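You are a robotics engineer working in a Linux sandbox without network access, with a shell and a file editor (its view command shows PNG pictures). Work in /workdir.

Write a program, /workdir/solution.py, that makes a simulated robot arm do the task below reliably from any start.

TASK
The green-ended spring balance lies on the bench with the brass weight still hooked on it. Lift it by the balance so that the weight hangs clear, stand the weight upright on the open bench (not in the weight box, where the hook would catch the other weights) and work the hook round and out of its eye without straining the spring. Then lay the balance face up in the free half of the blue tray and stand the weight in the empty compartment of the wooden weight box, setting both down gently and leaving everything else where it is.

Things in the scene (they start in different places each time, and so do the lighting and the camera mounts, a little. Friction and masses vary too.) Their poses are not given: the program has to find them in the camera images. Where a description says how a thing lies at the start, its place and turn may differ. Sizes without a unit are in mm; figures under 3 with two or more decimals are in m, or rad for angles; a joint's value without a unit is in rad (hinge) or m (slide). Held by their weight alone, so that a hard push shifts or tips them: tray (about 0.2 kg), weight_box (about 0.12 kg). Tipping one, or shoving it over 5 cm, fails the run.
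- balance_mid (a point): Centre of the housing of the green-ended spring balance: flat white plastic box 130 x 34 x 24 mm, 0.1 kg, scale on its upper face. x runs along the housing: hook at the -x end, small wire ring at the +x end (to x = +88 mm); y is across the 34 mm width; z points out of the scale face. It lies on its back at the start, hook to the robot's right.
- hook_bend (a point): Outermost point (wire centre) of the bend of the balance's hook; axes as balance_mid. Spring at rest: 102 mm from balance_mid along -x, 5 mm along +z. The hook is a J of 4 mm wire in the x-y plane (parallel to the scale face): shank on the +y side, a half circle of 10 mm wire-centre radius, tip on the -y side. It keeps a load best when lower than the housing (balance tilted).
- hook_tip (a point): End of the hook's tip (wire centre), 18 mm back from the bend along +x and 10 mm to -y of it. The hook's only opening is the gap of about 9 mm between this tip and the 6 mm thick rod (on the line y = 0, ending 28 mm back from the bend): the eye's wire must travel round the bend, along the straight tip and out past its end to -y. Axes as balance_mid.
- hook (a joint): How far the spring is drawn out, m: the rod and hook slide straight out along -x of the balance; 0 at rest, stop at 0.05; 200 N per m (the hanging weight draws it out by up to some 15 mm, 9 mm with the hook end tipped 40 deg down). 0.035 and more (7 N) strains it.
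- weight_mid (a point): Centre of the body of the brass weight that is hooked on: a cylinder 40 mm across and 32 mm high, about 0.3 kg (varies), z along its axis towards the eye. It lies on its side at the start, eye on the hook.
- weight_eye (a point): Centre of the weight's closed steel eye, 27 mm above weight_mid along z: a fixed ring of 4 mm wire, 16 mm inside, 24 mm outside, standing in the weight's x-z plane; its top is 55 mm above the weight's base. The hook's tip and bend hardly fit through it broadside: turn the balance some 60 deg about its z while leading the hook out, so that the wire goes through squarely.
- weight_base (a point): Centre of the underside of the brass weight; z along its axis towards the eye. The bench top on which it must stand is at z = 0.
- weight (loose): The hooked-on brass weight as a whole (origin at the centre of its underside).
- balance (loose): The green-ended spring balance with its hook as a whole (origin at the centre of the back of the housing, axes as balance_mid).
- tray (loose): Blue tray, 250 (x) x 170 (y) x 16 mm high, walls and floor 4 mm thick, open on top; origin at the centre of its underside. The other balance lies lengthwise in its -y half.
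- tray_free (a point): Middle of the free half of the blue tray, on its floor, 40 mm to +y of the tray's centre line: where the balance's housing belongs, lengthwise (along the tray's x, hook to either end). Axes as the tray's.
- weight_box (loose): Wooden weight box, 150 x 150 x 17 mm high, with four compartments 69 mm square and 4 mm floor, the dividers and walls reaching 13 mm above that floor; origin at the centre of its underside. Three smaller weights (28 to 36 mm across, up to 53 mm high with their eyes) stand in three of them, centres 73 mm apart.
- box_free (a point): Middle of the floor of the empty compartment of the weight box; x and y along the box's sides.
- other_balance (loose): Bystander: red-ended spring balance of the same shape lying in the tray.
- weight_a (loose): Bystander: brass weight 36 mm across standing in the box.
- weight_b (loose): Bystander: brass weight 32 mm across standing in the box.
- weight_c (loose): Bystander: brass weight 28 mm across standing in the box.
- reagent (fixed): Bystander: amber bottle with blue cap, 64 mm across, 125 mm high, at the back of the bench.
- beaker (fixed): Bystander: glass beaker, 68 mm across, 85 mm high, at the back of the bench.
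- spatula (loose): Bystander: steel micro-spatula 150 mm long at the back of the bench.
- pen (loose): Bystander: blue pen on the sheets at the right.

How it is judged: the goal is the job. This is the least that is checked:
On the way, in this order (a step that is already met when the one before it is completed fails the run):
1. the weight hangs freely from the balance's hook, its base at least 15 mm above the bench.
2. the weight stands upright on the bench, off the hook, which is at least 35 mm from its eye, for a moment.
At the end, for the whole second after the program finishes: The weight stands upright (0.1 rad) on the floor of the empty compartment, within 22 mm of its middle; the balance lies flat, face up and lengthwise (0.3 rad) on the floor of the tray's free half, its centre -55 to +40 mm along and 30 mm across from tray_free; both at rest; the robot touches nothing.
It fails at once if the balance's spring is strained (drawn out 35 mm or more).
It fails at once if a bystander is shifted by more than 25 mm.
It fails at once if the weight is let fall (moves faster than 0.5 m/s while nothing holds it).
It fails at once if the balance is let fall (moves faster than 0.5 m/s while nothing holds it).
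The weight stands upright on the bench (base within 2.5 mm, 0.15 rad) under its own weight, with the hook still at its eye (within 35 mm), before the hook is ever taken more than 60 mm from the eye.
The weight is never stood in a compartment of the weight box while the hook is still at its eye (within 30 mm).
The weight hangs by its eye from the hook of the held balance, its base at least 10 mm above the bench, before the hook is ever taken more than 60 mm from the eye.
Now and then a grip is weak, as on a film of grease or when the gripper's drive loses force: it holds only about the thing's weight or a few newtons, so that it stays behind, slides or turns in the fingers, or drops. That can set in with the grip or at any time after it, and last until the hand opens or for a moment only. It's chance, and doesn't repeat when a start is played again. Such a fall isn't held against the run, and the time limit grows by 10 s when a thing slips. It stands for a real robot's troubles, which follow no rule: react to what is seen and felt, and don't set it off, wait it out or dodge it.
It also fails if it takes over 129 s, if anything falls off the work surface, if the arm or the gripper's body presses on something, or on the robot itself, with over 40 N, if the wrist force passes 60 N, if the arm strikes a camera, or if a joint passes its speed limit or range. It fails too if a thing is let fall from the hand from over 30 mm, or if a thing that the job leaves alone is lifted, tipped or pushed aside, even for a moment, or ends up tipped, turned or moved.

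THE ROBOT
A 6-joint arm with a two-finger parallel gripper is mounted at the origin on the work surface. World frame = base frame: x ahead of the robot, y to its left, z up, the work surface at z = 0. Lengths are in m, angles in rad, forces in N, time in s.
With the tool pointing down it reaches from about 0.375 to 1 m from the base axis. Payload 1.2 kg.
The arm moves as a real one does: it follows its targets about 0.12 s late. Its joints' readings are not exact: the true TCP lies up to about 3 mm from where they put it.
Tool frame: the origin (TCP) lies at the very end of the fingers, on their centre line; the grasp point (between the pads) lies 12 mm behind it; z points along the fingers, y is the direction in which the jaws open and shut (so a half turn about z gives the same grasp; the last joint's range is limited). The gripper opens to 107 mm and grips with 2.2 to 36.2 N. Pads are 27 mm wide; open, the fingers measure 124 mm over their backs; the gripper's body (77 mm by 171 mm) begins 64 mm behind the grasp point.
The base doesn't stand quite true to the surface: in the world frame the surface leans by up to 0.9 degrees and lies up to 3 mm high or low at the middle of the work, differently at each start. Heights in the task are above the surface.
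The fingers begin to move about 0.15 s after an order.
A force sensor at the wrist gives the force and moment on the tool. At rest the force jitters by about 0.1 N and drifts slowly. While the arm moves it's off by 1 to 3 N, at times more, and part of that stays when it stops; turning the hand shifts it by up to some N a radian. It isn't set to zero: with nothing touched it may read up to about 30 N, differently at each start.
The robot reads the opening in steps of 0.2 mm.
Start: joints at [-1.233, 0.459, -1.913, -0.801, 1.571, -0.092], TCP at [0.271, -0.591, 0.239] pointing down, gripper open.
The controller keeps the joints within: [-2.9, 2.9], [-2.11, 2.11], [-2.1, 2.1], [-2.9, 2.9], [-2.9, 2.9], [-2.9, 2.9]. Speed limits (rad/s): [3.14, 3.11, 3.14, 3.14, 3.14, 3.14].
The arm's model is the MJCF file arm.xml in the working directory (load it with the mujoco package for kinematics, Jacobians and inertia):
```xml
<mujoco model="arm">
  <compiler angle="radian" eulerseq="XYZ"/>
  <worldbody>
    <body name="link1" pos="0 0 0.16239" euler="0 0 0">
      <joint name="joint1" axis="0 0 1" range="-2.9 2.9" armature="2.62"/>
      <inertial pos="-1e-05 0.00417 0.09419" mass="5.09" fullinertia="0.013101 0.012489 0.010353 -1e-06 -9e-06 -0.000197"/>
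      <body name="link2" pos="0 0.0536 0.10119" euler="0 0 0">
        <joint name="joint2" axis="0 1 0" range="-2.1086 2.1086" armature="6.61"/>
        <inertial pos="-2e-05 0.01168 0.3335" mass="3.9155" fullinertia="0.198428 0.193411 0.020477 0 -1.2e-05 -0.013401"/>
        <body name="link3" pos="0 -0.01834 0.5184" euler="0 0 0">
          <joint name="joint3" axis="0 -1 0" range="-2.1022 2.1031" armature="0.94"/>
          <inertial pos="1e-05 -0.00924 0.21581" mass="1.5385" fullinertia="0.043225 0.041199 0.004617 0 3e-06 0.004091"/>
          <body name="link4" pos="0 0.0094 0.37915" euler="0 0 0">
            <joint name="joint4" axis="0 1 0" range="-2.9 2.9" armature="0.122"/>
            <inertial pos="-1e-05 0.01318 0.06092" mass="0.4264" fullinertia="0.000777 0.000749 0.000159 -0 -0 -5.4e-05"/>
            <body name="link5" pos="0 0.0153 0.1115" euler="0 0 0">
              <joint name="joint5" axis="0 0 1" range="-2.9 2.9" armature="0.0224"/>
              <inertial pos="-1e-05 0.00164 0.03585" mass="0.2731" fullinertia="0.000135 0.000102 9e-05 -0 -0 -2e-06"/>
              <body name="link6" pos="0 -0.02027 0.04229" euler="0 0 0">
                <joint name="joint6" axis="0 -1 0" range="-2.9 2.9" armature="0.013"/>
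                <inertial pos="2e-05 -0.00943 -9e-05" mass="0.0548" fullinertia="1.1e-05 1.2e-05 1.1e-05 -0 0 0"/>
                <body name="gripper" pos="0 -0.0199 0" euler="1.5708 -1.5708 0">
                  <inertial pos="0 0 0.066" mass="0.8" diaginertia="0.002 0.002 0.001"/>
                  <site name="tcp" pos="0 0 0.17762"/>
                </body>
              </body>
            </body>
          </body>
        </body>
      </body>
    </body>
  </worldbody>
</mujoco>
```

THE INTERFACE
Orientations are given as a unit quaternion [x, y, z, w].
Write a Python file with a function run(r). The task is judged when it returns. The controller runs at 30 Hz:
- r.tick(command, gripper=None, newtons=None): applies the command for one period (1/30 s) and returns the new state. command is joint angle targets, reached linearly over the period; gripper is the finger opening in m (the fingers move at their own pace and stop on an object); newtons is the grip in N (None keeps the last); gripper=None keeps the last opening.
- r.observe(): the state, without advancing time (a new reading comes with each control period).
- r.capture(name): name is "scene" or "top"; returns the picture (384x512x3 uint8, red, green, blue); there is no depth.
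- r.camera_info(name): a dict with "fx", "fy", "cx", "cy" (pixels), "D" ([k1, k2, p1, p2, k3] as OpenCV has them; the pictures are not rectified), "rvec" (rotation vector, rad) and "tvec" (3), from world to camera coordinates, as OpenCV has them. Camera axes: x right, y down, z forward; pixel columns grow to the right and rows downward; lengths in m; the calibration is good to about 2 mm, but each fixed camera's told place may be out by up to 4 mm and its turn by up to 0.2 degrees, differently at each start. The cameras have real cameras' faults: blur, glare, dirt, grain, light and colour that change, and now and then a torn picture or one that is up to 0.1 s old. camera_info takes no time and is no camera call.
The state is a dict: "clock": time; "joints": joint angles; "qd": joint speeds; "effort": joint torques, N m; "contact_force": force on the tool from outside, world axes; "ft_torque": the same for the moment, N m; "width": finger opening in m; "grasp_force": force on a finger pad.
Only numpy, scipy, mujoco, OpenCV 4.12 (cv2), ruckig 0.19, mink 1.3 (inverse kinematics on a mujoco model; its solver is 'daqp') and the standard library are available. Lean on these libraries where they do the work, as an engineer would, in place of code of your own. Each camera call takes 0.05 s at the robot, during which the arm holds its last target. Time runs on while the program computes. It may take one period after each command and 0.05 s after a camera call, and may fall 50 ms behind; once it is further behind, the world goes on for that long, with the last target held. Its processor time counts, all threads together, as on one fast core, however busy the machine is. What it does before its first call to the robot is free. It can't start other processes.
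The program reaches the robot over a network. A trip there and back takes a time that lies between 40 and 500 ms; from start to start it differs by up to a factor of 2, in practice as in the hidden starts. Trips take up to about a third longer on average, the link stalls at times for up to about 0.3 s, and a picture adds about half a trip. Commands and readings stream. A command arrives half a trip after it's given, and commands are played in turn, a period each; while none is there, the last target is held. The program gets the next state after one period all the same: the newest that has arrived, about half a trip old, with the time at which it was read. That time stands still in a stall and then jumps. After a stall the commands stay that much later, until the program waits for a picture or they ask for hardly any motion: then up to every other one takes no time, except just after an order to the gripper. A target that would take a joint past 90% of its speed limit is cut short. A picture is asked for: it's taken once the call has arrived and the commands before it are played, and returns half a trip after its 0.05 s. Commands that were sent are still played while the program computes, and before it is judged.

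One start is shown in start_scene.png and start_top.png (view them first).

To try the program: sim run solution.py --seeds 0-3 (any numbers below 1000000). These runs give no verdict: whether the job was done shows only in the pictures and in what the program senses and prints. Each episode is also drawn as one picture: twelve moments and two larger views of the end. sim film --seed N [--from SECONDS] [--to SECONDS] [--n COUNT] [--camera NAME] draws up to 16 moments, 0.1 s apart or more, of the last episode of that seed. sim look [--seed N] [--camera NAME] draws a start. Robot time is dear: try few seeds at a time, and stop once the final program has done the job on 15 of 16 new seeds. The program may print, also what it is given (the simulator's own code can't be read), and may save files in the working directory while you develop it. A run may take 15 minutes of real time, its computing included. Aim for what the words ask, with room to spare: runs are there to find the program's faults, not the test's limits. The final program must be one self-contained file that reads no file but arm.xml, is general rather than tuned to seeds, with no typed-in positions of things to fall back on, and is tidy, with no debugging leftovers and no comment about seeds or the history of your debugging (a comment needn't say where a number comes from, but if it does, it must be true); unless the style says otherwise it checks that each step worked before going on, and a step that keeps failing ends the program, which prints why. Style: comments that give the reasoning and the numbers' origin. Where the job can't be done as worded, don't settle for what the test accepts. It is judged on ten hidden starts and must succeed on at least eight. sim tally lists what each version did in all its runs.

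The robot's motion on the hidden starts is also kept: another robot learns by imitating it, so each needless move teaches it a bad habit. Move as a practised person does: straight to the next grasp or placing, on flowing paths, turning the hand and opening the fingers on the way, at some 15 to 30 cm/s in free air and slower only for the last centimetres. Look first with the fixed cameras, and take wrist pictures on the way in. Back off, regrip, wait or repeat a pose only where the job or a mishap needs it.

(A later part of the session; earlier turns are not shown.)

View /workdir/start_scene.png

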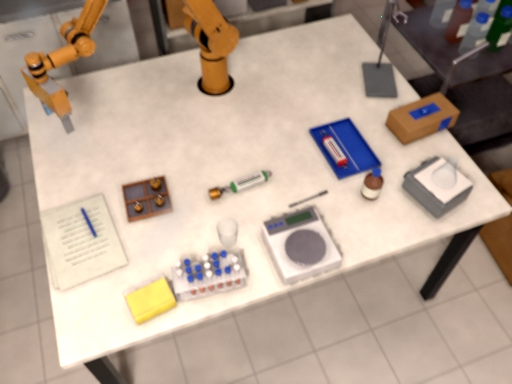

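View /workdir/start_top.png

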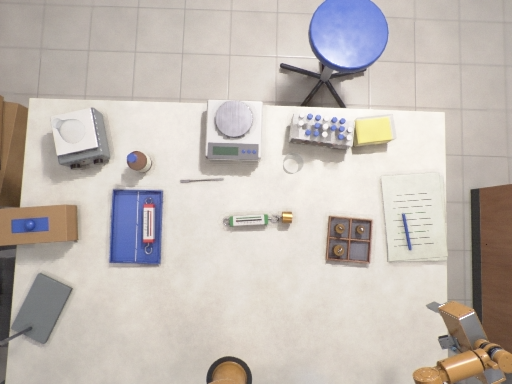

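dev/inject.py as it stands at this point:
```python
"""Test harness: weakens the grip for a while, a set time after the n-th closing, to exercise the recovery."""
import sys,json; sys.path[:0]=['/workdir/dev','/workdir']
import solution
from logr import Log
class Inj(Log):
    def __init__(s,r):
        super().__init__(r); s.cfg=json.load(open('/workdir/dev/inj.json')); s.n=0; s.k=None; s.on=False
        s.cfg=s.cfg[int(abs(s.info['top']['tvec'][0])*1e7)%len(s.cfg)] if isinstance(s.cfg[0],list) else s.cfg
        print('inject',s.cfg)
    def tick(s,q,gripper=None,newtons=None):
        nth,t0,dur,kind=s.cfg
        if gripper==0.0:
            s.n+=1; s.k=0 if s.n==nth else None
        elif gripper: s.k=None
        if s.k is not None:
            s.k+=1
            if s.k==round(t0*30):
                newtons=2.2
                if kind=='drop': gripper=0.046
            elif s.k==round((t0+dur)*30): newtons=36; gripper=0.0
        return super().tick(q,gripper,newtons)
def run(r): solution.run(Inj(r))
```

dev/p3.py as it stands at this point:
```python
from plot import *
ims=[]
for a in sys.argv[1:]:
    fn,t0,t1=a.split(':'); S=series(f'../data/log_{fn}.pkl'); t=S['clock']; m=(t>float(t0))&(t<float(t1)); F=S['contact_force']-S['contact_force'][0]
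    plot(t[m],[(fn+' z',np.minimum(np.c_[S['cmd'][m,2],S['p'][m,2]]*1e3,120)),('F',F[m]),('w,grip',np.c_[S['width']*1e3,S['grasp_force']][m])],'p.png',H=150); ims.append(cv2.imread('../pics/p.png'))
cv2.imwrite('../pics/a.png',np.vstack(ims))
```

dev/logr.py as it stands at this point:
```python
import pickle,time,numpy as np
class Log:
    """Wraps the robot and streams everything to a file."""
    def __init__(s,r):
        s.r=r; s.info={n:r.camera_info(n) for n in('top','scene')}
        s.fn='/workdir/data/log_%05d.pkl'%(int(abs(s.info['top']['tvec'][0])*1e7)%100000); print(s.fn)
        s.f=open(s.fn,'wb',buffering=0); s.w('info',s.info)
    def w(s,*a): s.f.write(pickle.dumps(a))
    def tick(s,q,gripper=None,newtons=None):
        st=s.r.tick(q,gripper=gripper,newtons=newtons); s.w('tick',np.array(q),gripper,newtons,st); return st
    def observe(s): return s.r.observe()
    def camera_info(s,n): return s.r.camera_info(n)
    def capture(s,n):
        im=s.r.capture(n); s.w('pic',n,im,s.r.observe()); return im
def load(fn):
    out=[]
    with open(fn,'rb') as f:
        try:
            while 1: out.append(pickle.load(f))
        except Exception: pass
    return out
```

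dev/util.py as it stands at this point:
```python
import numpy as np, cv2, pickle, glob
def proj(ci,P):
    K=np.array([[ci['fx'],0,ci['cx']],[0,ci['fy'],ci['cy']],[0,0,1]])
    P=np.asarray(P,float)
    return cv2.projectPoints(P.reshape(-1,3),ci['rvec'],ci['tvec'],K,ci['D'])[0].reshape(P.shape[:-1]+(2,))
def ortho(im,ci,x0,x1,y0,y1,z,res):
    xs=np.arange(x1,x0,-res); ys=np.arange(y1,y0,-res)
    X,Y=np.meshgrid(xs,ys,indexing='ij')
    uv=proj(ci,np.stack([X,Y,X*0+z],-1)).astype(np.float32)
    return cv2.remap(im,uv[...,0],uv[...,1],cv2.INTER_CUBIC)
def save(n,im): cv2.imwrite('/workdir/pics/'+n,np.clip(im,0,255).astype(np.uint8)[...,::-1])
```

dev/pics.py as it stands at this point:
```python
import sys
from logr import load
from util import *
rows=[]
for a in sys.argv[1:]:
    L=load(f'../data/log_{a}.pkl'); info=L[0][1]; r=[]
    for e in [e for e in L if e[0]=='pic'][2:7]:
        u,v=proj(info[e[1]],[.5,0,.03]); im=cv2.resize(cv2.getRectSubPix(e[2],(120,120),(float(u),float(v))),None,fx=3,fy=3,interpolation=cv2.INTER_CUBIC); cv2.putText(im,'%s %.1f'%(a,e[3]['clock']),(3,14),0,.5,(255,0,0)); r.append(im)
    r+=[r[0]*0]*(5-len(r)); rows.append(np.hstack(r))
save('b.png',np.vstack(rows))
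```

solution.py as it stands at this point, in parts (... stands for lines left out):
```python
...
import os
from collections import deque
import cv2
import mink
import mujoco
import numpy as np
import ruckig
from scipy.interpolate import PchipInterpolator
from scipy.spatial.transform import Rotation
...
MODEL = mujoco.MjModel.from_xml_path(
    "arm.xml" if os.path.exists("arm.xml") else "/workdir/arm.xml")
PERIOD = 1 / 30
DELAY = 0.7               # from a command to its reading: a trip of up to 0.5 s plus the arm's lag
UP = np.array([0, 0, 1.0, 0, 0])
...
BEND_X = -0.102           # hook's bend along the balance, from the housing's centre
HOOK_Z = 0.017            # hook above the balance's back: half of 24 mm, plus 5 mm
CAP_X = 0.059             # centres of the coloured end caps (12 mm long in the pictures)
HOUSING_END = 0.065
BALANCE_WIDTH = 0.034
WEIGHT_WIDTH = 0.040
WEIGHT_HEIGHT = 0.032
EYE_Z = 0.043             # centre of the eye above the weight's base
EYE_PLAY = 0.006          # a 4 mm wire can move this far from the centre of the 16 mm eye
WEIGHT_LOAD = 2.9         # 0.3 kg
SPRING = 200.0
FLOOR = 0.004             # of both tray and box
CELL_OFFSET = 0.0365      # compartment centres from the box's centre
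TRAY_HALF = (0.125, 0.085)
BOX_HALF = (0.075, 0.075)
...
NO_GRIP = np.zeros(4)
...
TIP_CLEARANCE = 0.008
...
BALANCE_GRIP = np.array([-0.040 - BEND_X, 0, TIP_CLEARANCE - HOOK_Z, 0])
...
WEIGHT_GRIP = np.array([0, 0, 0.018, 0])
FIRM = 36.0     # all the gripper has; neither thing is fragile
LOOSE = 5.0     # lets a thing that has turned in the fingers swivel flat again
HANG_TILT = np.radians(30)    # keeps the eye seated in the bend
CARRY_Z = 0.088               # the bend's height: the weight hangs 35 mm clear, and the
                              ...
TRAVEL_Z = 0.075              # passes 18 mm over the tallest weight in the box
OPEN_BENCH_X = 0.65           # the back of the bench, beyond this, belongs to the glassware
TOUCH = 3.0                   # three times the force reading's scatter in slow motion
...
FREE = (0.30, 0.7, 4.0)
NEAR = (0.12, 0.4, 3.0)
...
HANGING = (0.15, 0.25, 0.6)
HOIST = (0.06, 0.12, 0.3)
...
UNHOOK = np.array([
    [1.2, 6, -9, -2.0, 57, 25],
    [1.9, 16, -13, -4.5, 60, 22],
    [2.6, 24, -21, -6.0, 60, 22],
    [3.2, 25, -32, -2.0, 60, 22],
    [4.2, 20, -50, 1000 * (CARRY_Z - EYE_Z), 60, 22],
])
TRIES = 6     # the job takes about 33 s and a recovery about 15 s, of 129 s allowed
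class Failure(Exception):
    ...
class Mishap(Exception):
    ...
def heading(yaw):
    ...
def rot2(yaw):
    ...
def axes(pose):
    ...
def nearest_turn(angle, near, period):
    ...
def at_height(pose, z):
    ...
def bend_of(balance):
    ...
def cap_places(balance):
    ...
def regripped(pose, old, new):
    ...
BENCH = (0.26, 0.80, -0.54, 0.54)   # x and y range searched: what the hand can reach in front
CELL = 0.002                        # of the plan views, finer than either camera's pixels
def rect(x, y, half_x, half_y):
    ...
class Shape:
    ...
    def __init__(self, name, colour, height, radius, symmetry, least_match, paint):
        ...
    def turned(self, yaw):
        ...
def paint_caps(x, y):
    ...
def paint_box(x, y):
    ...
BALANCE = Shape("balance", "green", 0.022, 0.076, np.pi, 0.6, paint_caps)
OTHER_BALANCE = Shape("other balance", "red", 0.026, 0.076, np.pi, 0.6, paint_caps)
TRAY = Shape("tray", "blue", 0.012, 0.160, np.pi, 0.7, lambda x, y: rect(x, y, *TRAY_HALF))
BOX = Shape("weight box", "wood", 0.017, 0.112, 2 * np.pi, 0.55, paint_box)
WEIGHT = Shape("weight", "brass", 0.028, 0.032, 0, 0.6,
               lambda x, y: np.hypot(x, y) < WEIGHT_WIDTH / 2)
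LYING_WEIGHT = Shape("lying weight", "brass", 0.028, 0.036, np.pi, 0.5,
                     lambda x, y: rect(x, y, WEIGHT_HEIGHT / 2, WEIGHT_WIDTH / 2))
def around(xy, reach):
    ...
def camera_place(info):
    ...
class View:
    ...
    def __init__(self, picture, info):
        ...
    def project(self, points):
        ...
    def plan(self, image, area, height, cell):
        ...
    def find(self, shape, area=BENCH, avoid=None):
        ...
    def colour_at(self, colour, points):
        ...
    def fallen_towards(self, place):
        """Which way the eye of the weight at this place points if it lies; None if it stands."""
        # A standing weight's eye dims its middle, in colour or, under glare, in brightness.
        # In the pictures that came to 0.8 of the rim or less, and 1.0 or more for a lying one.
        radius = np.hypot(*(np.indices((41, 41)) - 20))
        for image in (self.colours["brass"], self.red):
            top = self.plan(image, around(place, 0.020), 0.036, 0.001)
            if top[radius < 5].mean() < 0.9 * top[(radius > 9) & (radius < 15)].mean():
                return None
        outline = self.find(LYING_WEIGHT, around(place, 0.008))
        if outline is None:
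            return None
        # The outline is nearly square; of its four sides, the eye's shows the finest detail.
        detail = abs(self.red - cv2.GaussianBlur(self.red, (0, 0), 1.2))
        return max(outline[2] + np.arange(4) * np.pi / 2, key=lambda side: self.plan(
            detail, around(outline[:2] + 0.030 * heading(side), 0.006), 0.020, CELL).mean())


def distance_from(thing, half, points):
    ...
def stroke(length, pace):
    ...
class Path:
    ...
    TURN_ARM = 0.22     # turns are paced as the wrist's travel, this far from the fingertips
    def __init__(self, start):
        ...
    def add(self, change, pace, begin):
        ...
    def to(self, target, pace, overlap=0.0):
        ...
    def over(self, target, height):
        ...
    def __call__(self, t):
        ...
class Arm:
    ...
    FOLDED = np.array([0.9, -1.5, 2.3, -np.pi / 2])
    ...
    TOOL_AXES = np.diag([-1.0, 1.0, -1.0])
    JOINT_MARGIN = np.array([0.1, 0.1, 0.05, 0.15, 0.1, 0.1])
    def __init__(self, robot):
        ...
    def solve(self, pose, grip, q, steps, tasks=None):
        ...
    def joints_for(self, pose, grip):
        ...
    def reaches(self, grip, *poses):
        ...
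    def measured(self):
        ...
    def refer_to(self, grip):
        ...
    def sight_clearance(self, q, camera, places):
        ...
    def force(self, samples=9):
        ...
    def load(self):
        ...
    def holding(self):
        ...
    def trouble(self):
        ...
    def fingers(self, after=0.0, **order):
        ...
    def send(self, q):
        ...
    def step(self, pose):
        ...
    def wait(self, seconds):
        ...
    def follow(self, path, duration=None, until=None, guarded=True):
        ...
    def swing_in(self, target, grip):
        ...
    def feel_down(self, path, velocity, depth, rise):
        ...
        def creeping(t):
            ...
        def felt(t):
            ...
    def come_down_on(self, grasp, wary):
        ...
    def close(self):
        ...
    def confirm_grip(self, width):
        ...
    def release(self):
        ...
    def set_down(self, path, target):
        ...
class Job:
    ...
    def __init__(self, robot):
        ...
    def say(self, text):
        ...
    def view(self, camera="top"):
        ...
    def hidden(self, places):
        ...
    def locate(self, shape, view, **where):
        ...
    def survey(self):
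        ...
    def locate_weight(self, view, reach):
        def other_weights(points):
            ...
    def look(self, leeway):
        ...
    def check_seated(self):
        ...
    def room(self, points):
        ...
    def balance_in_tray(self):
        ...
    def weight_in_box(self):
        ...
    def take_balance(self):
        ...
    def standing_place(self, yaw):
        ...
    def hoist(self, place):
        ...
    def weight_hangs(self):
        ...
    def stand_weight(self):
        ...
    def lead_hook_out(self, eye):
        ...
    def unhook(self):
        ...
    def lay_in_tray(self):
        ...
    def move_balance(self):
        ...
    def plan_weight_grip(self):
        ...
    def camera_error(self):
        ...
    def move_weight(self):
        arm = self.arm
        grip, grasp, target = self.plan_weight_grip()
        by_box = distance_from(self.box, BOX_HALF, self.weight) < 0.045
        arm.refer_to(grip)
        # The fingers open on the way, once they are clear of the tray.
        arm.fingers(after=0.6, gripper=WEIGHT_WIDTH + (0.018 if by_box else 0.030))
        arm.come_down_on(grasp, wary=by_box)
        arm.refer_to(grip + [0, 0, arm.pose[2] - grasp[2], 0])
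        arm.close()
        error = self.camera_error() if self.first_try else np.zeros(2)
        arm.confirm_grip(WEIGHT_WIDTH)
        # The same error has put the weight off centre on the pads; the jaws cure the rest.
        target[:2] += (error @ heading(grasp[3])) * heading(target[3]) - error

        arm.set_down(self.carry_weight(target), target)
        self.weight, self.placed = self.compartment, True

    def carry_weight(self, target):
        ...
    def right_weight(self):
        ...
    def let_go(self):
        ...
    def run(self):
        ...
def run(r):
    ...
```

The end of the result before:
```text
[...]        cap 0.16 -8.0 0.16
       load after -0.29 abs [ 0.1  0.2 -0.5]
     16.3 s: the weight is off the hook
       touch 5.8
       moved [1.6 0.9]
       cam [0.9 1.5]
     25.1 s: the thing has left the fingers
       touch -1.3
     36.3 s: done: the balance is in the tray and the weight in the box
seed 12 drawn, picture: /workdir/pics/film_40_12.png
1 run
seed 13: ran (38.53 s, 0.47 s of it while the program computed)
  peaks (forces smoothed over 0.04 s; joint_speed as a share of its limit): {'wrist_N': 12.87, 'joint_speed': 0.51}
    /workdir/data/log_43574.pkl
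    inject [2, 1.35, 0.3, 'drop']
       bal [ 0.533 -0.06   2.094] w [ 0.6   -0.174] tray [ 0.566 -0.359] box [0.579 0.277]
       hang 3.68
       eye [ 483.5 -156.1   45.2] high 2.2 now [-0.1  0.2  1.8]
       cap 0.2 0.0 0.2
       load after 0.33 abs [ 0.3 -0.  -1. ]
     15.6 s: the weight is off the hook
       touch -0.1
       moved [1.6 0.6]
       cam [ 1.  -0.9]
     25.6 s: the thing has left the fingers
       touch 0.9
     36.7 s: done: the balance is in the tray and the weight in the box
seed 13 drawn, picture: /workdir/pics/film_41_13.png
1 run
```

```bash
cd /workdir; python - <<'E'
s=open('solution.py').read()
def rep(a,b):
    global s
    assert s.count(a)==1,a
    s=s.replace(a,b)
rep("< 0.9 * top[","< 0.95 * top[")
rep("that came to 0.8 of the rim or less, and 1.0 or more for a lying one.","that came to under 0.9 of the rim, and over 1.0 for a lying one.")
rep("        grip, grasp, target = self.plan_weight_grip()\n","        grip, grasp, target = self.plan_weight_grip()\n        self.placed = False\n")
open('solution.py','w').write(s)
E
t(){ echo "$1" > dev/inj.json; sim run dev/inject.py --seeds $2 | grep -v -e "in box" -e "in tray" -e "^  printed" -e hang -e cap -e eye -e "load a"; }; t '[2,1.1,0.17,"drop"]' 12-15
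```

```text
seed 12: ran (38.71 s, 0.44 s of it while the program computed)
  peaks (forces smoothed over 0.04 s; joint_speed as a share of its limit): {'wrist_N': 12.18, 'joint_speed': 0.42}
    /workdir/data/log_33934.pkl
    inject [2, 1.1, 0.17, 'drop']
       bal [0.474 0.149 2.238] w [0.552 0.046] tray [ 0.568 -0.327] box [0.553 0.396]
     16.3 s: the weight is off the hook
       touch 5.8
       moved [1.3 1.3]
       cam [0.9 1.6]
     25.0 s: the thing has left the fingers
     25.2 s: the thing has left the fingers
       touch -1.5
     36.9 s: done: the balance is in the tray and the weight in the box
seed 13: ran (39.16 s, 0.46 s of it while the program computed)
  peaks (forces smoothed over 0.04 s; joint_speed as a share of its limit): {'wrist_N': 12.4, 'joint_speed': 0.51}
    /workdir/data/log_43574.pkl
    inject [2, 1.1, 0.17, 'drop']
       bal [ 0.533 -0.06   2.088] w [ 0.6   -0.174] tray [ 0.567 -0.359] box [0.58  0.277]
     15.5 s: the weight is off the hook
       touch -0.1
       moved [2.2 0.4]
       cam [-0.6 -3. ]
     25.3 s: the thing has left the fingers
     25.5 s: the thing has left the fingers
       touch 1.1
     37.3 s: done: the balance is in the tray and the weight in the box
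seed 14: ran (61.31 s, 0.47 s of it while the program computed)
  peaks (forces smoothed over 0.04 s; joint_speed as a share of its limit): {'wrist_N': 15.18, 'joint_speed': 0.44}
    /workdir/data/log_31507.pkl
    inject [2, 1.1, 0.17, 'drop']
       bal [0.603 0.041 1.687] w [ 0.618 -0.087] tray [0.551 0.382] box [ 0.448 -0.34 ]
     17.5 s: the weight is off the hook
       touch -2.2
       moved [-2.2  0.3]
       cam [-4.   0.9]
     29.6 s: the thing has left the fingers
     29.8 s: the thing has left the fingers
       match weight 0.68
     37.4 s: the fingers closed to 0 mm
     45.4 s: the fingers closed to 0 mm
       match weight 0.43
       match weight 0.45
       touch 12.1
     59.2 s: done: the balance is in the tray and the weight in the box
seed 15: ran (50.18 s, 0.47 s of it while the program computed)
  peaks (forces smoothed over 0.04 s; joint_speed as a share of its limit): {'wrist_N': 14.39, 'joint_speed': 0.47}
    /workdir/data/log_70396.pkl
    inject [2, 1.1, 0.17, 'drop']
       bal [ 0.551 -0.014  1.74 ] w [ 0.575 -0.14 ] tray [0.518 0.453] box [ 0.47  -0.333]
     17.1 s: the weight is off the hook
       touch 6.4
       moved [-0.8  2.5]
       cam [0.4 3. ]
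     28.0 s: the thing has left the fingers
     28.2 s: the thing has left the fingers
       match weight 0.74
     36.1 s: the fingers closed to 0 mm
       touch -1.5
     48.1 s: done: the balance is in the tray and the weight in the box
seed 12 drawn, picture: /workdir/pics/film_45_12.png
seed 13 drawn, picture: /workdir/pics/film_45_13.png
seed 14 drawn, picture: /workdir/pics/film_45_14.png
seed 15 drawn, picture: /workdir/pics/film_45_15.png
4 run
```

```bash
cd /workdir/dev; python p3.py 31507:26:60 70396:26:48; cat > pics2.py <<'E'
import sys
from logr import load
from util import *
rows=[]
for a in sys.argv[1:]:
    a,x,y=a.split(':'); L=load(f'../data/log_{a}.pkl'); info=L[0][1]; r=[]
    for e in [e for e in L if e[0]=='pic' and e[3]['clock']>28][:10]:
        u,v=proj(info[e[1]],[float(x),float(y),.03]); im=cv2.resize(cv2.getRectSubPix(e[2],(90,90),(float(u),float(v))),None,fx=4,fy=4,interpolation=cv2.INTER_CUBIC); cv2.putText(im,'%s %.1f'%(a,e[3]['clock']),(3,14),0,.5,(255,0,0)); r.append(im)
    r+=[r[0]*0]*(-len(r)%5); rows+=[np.hstack(r[i:i+5]) for i in range(0,len(r),5)]
save('b.png',np.vstack(rows))
E
python pics2.py 31507:.46:-.27 70396:.47:-.27
```

View /workdir/pics/a.png

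View /workdir/pics/b.png

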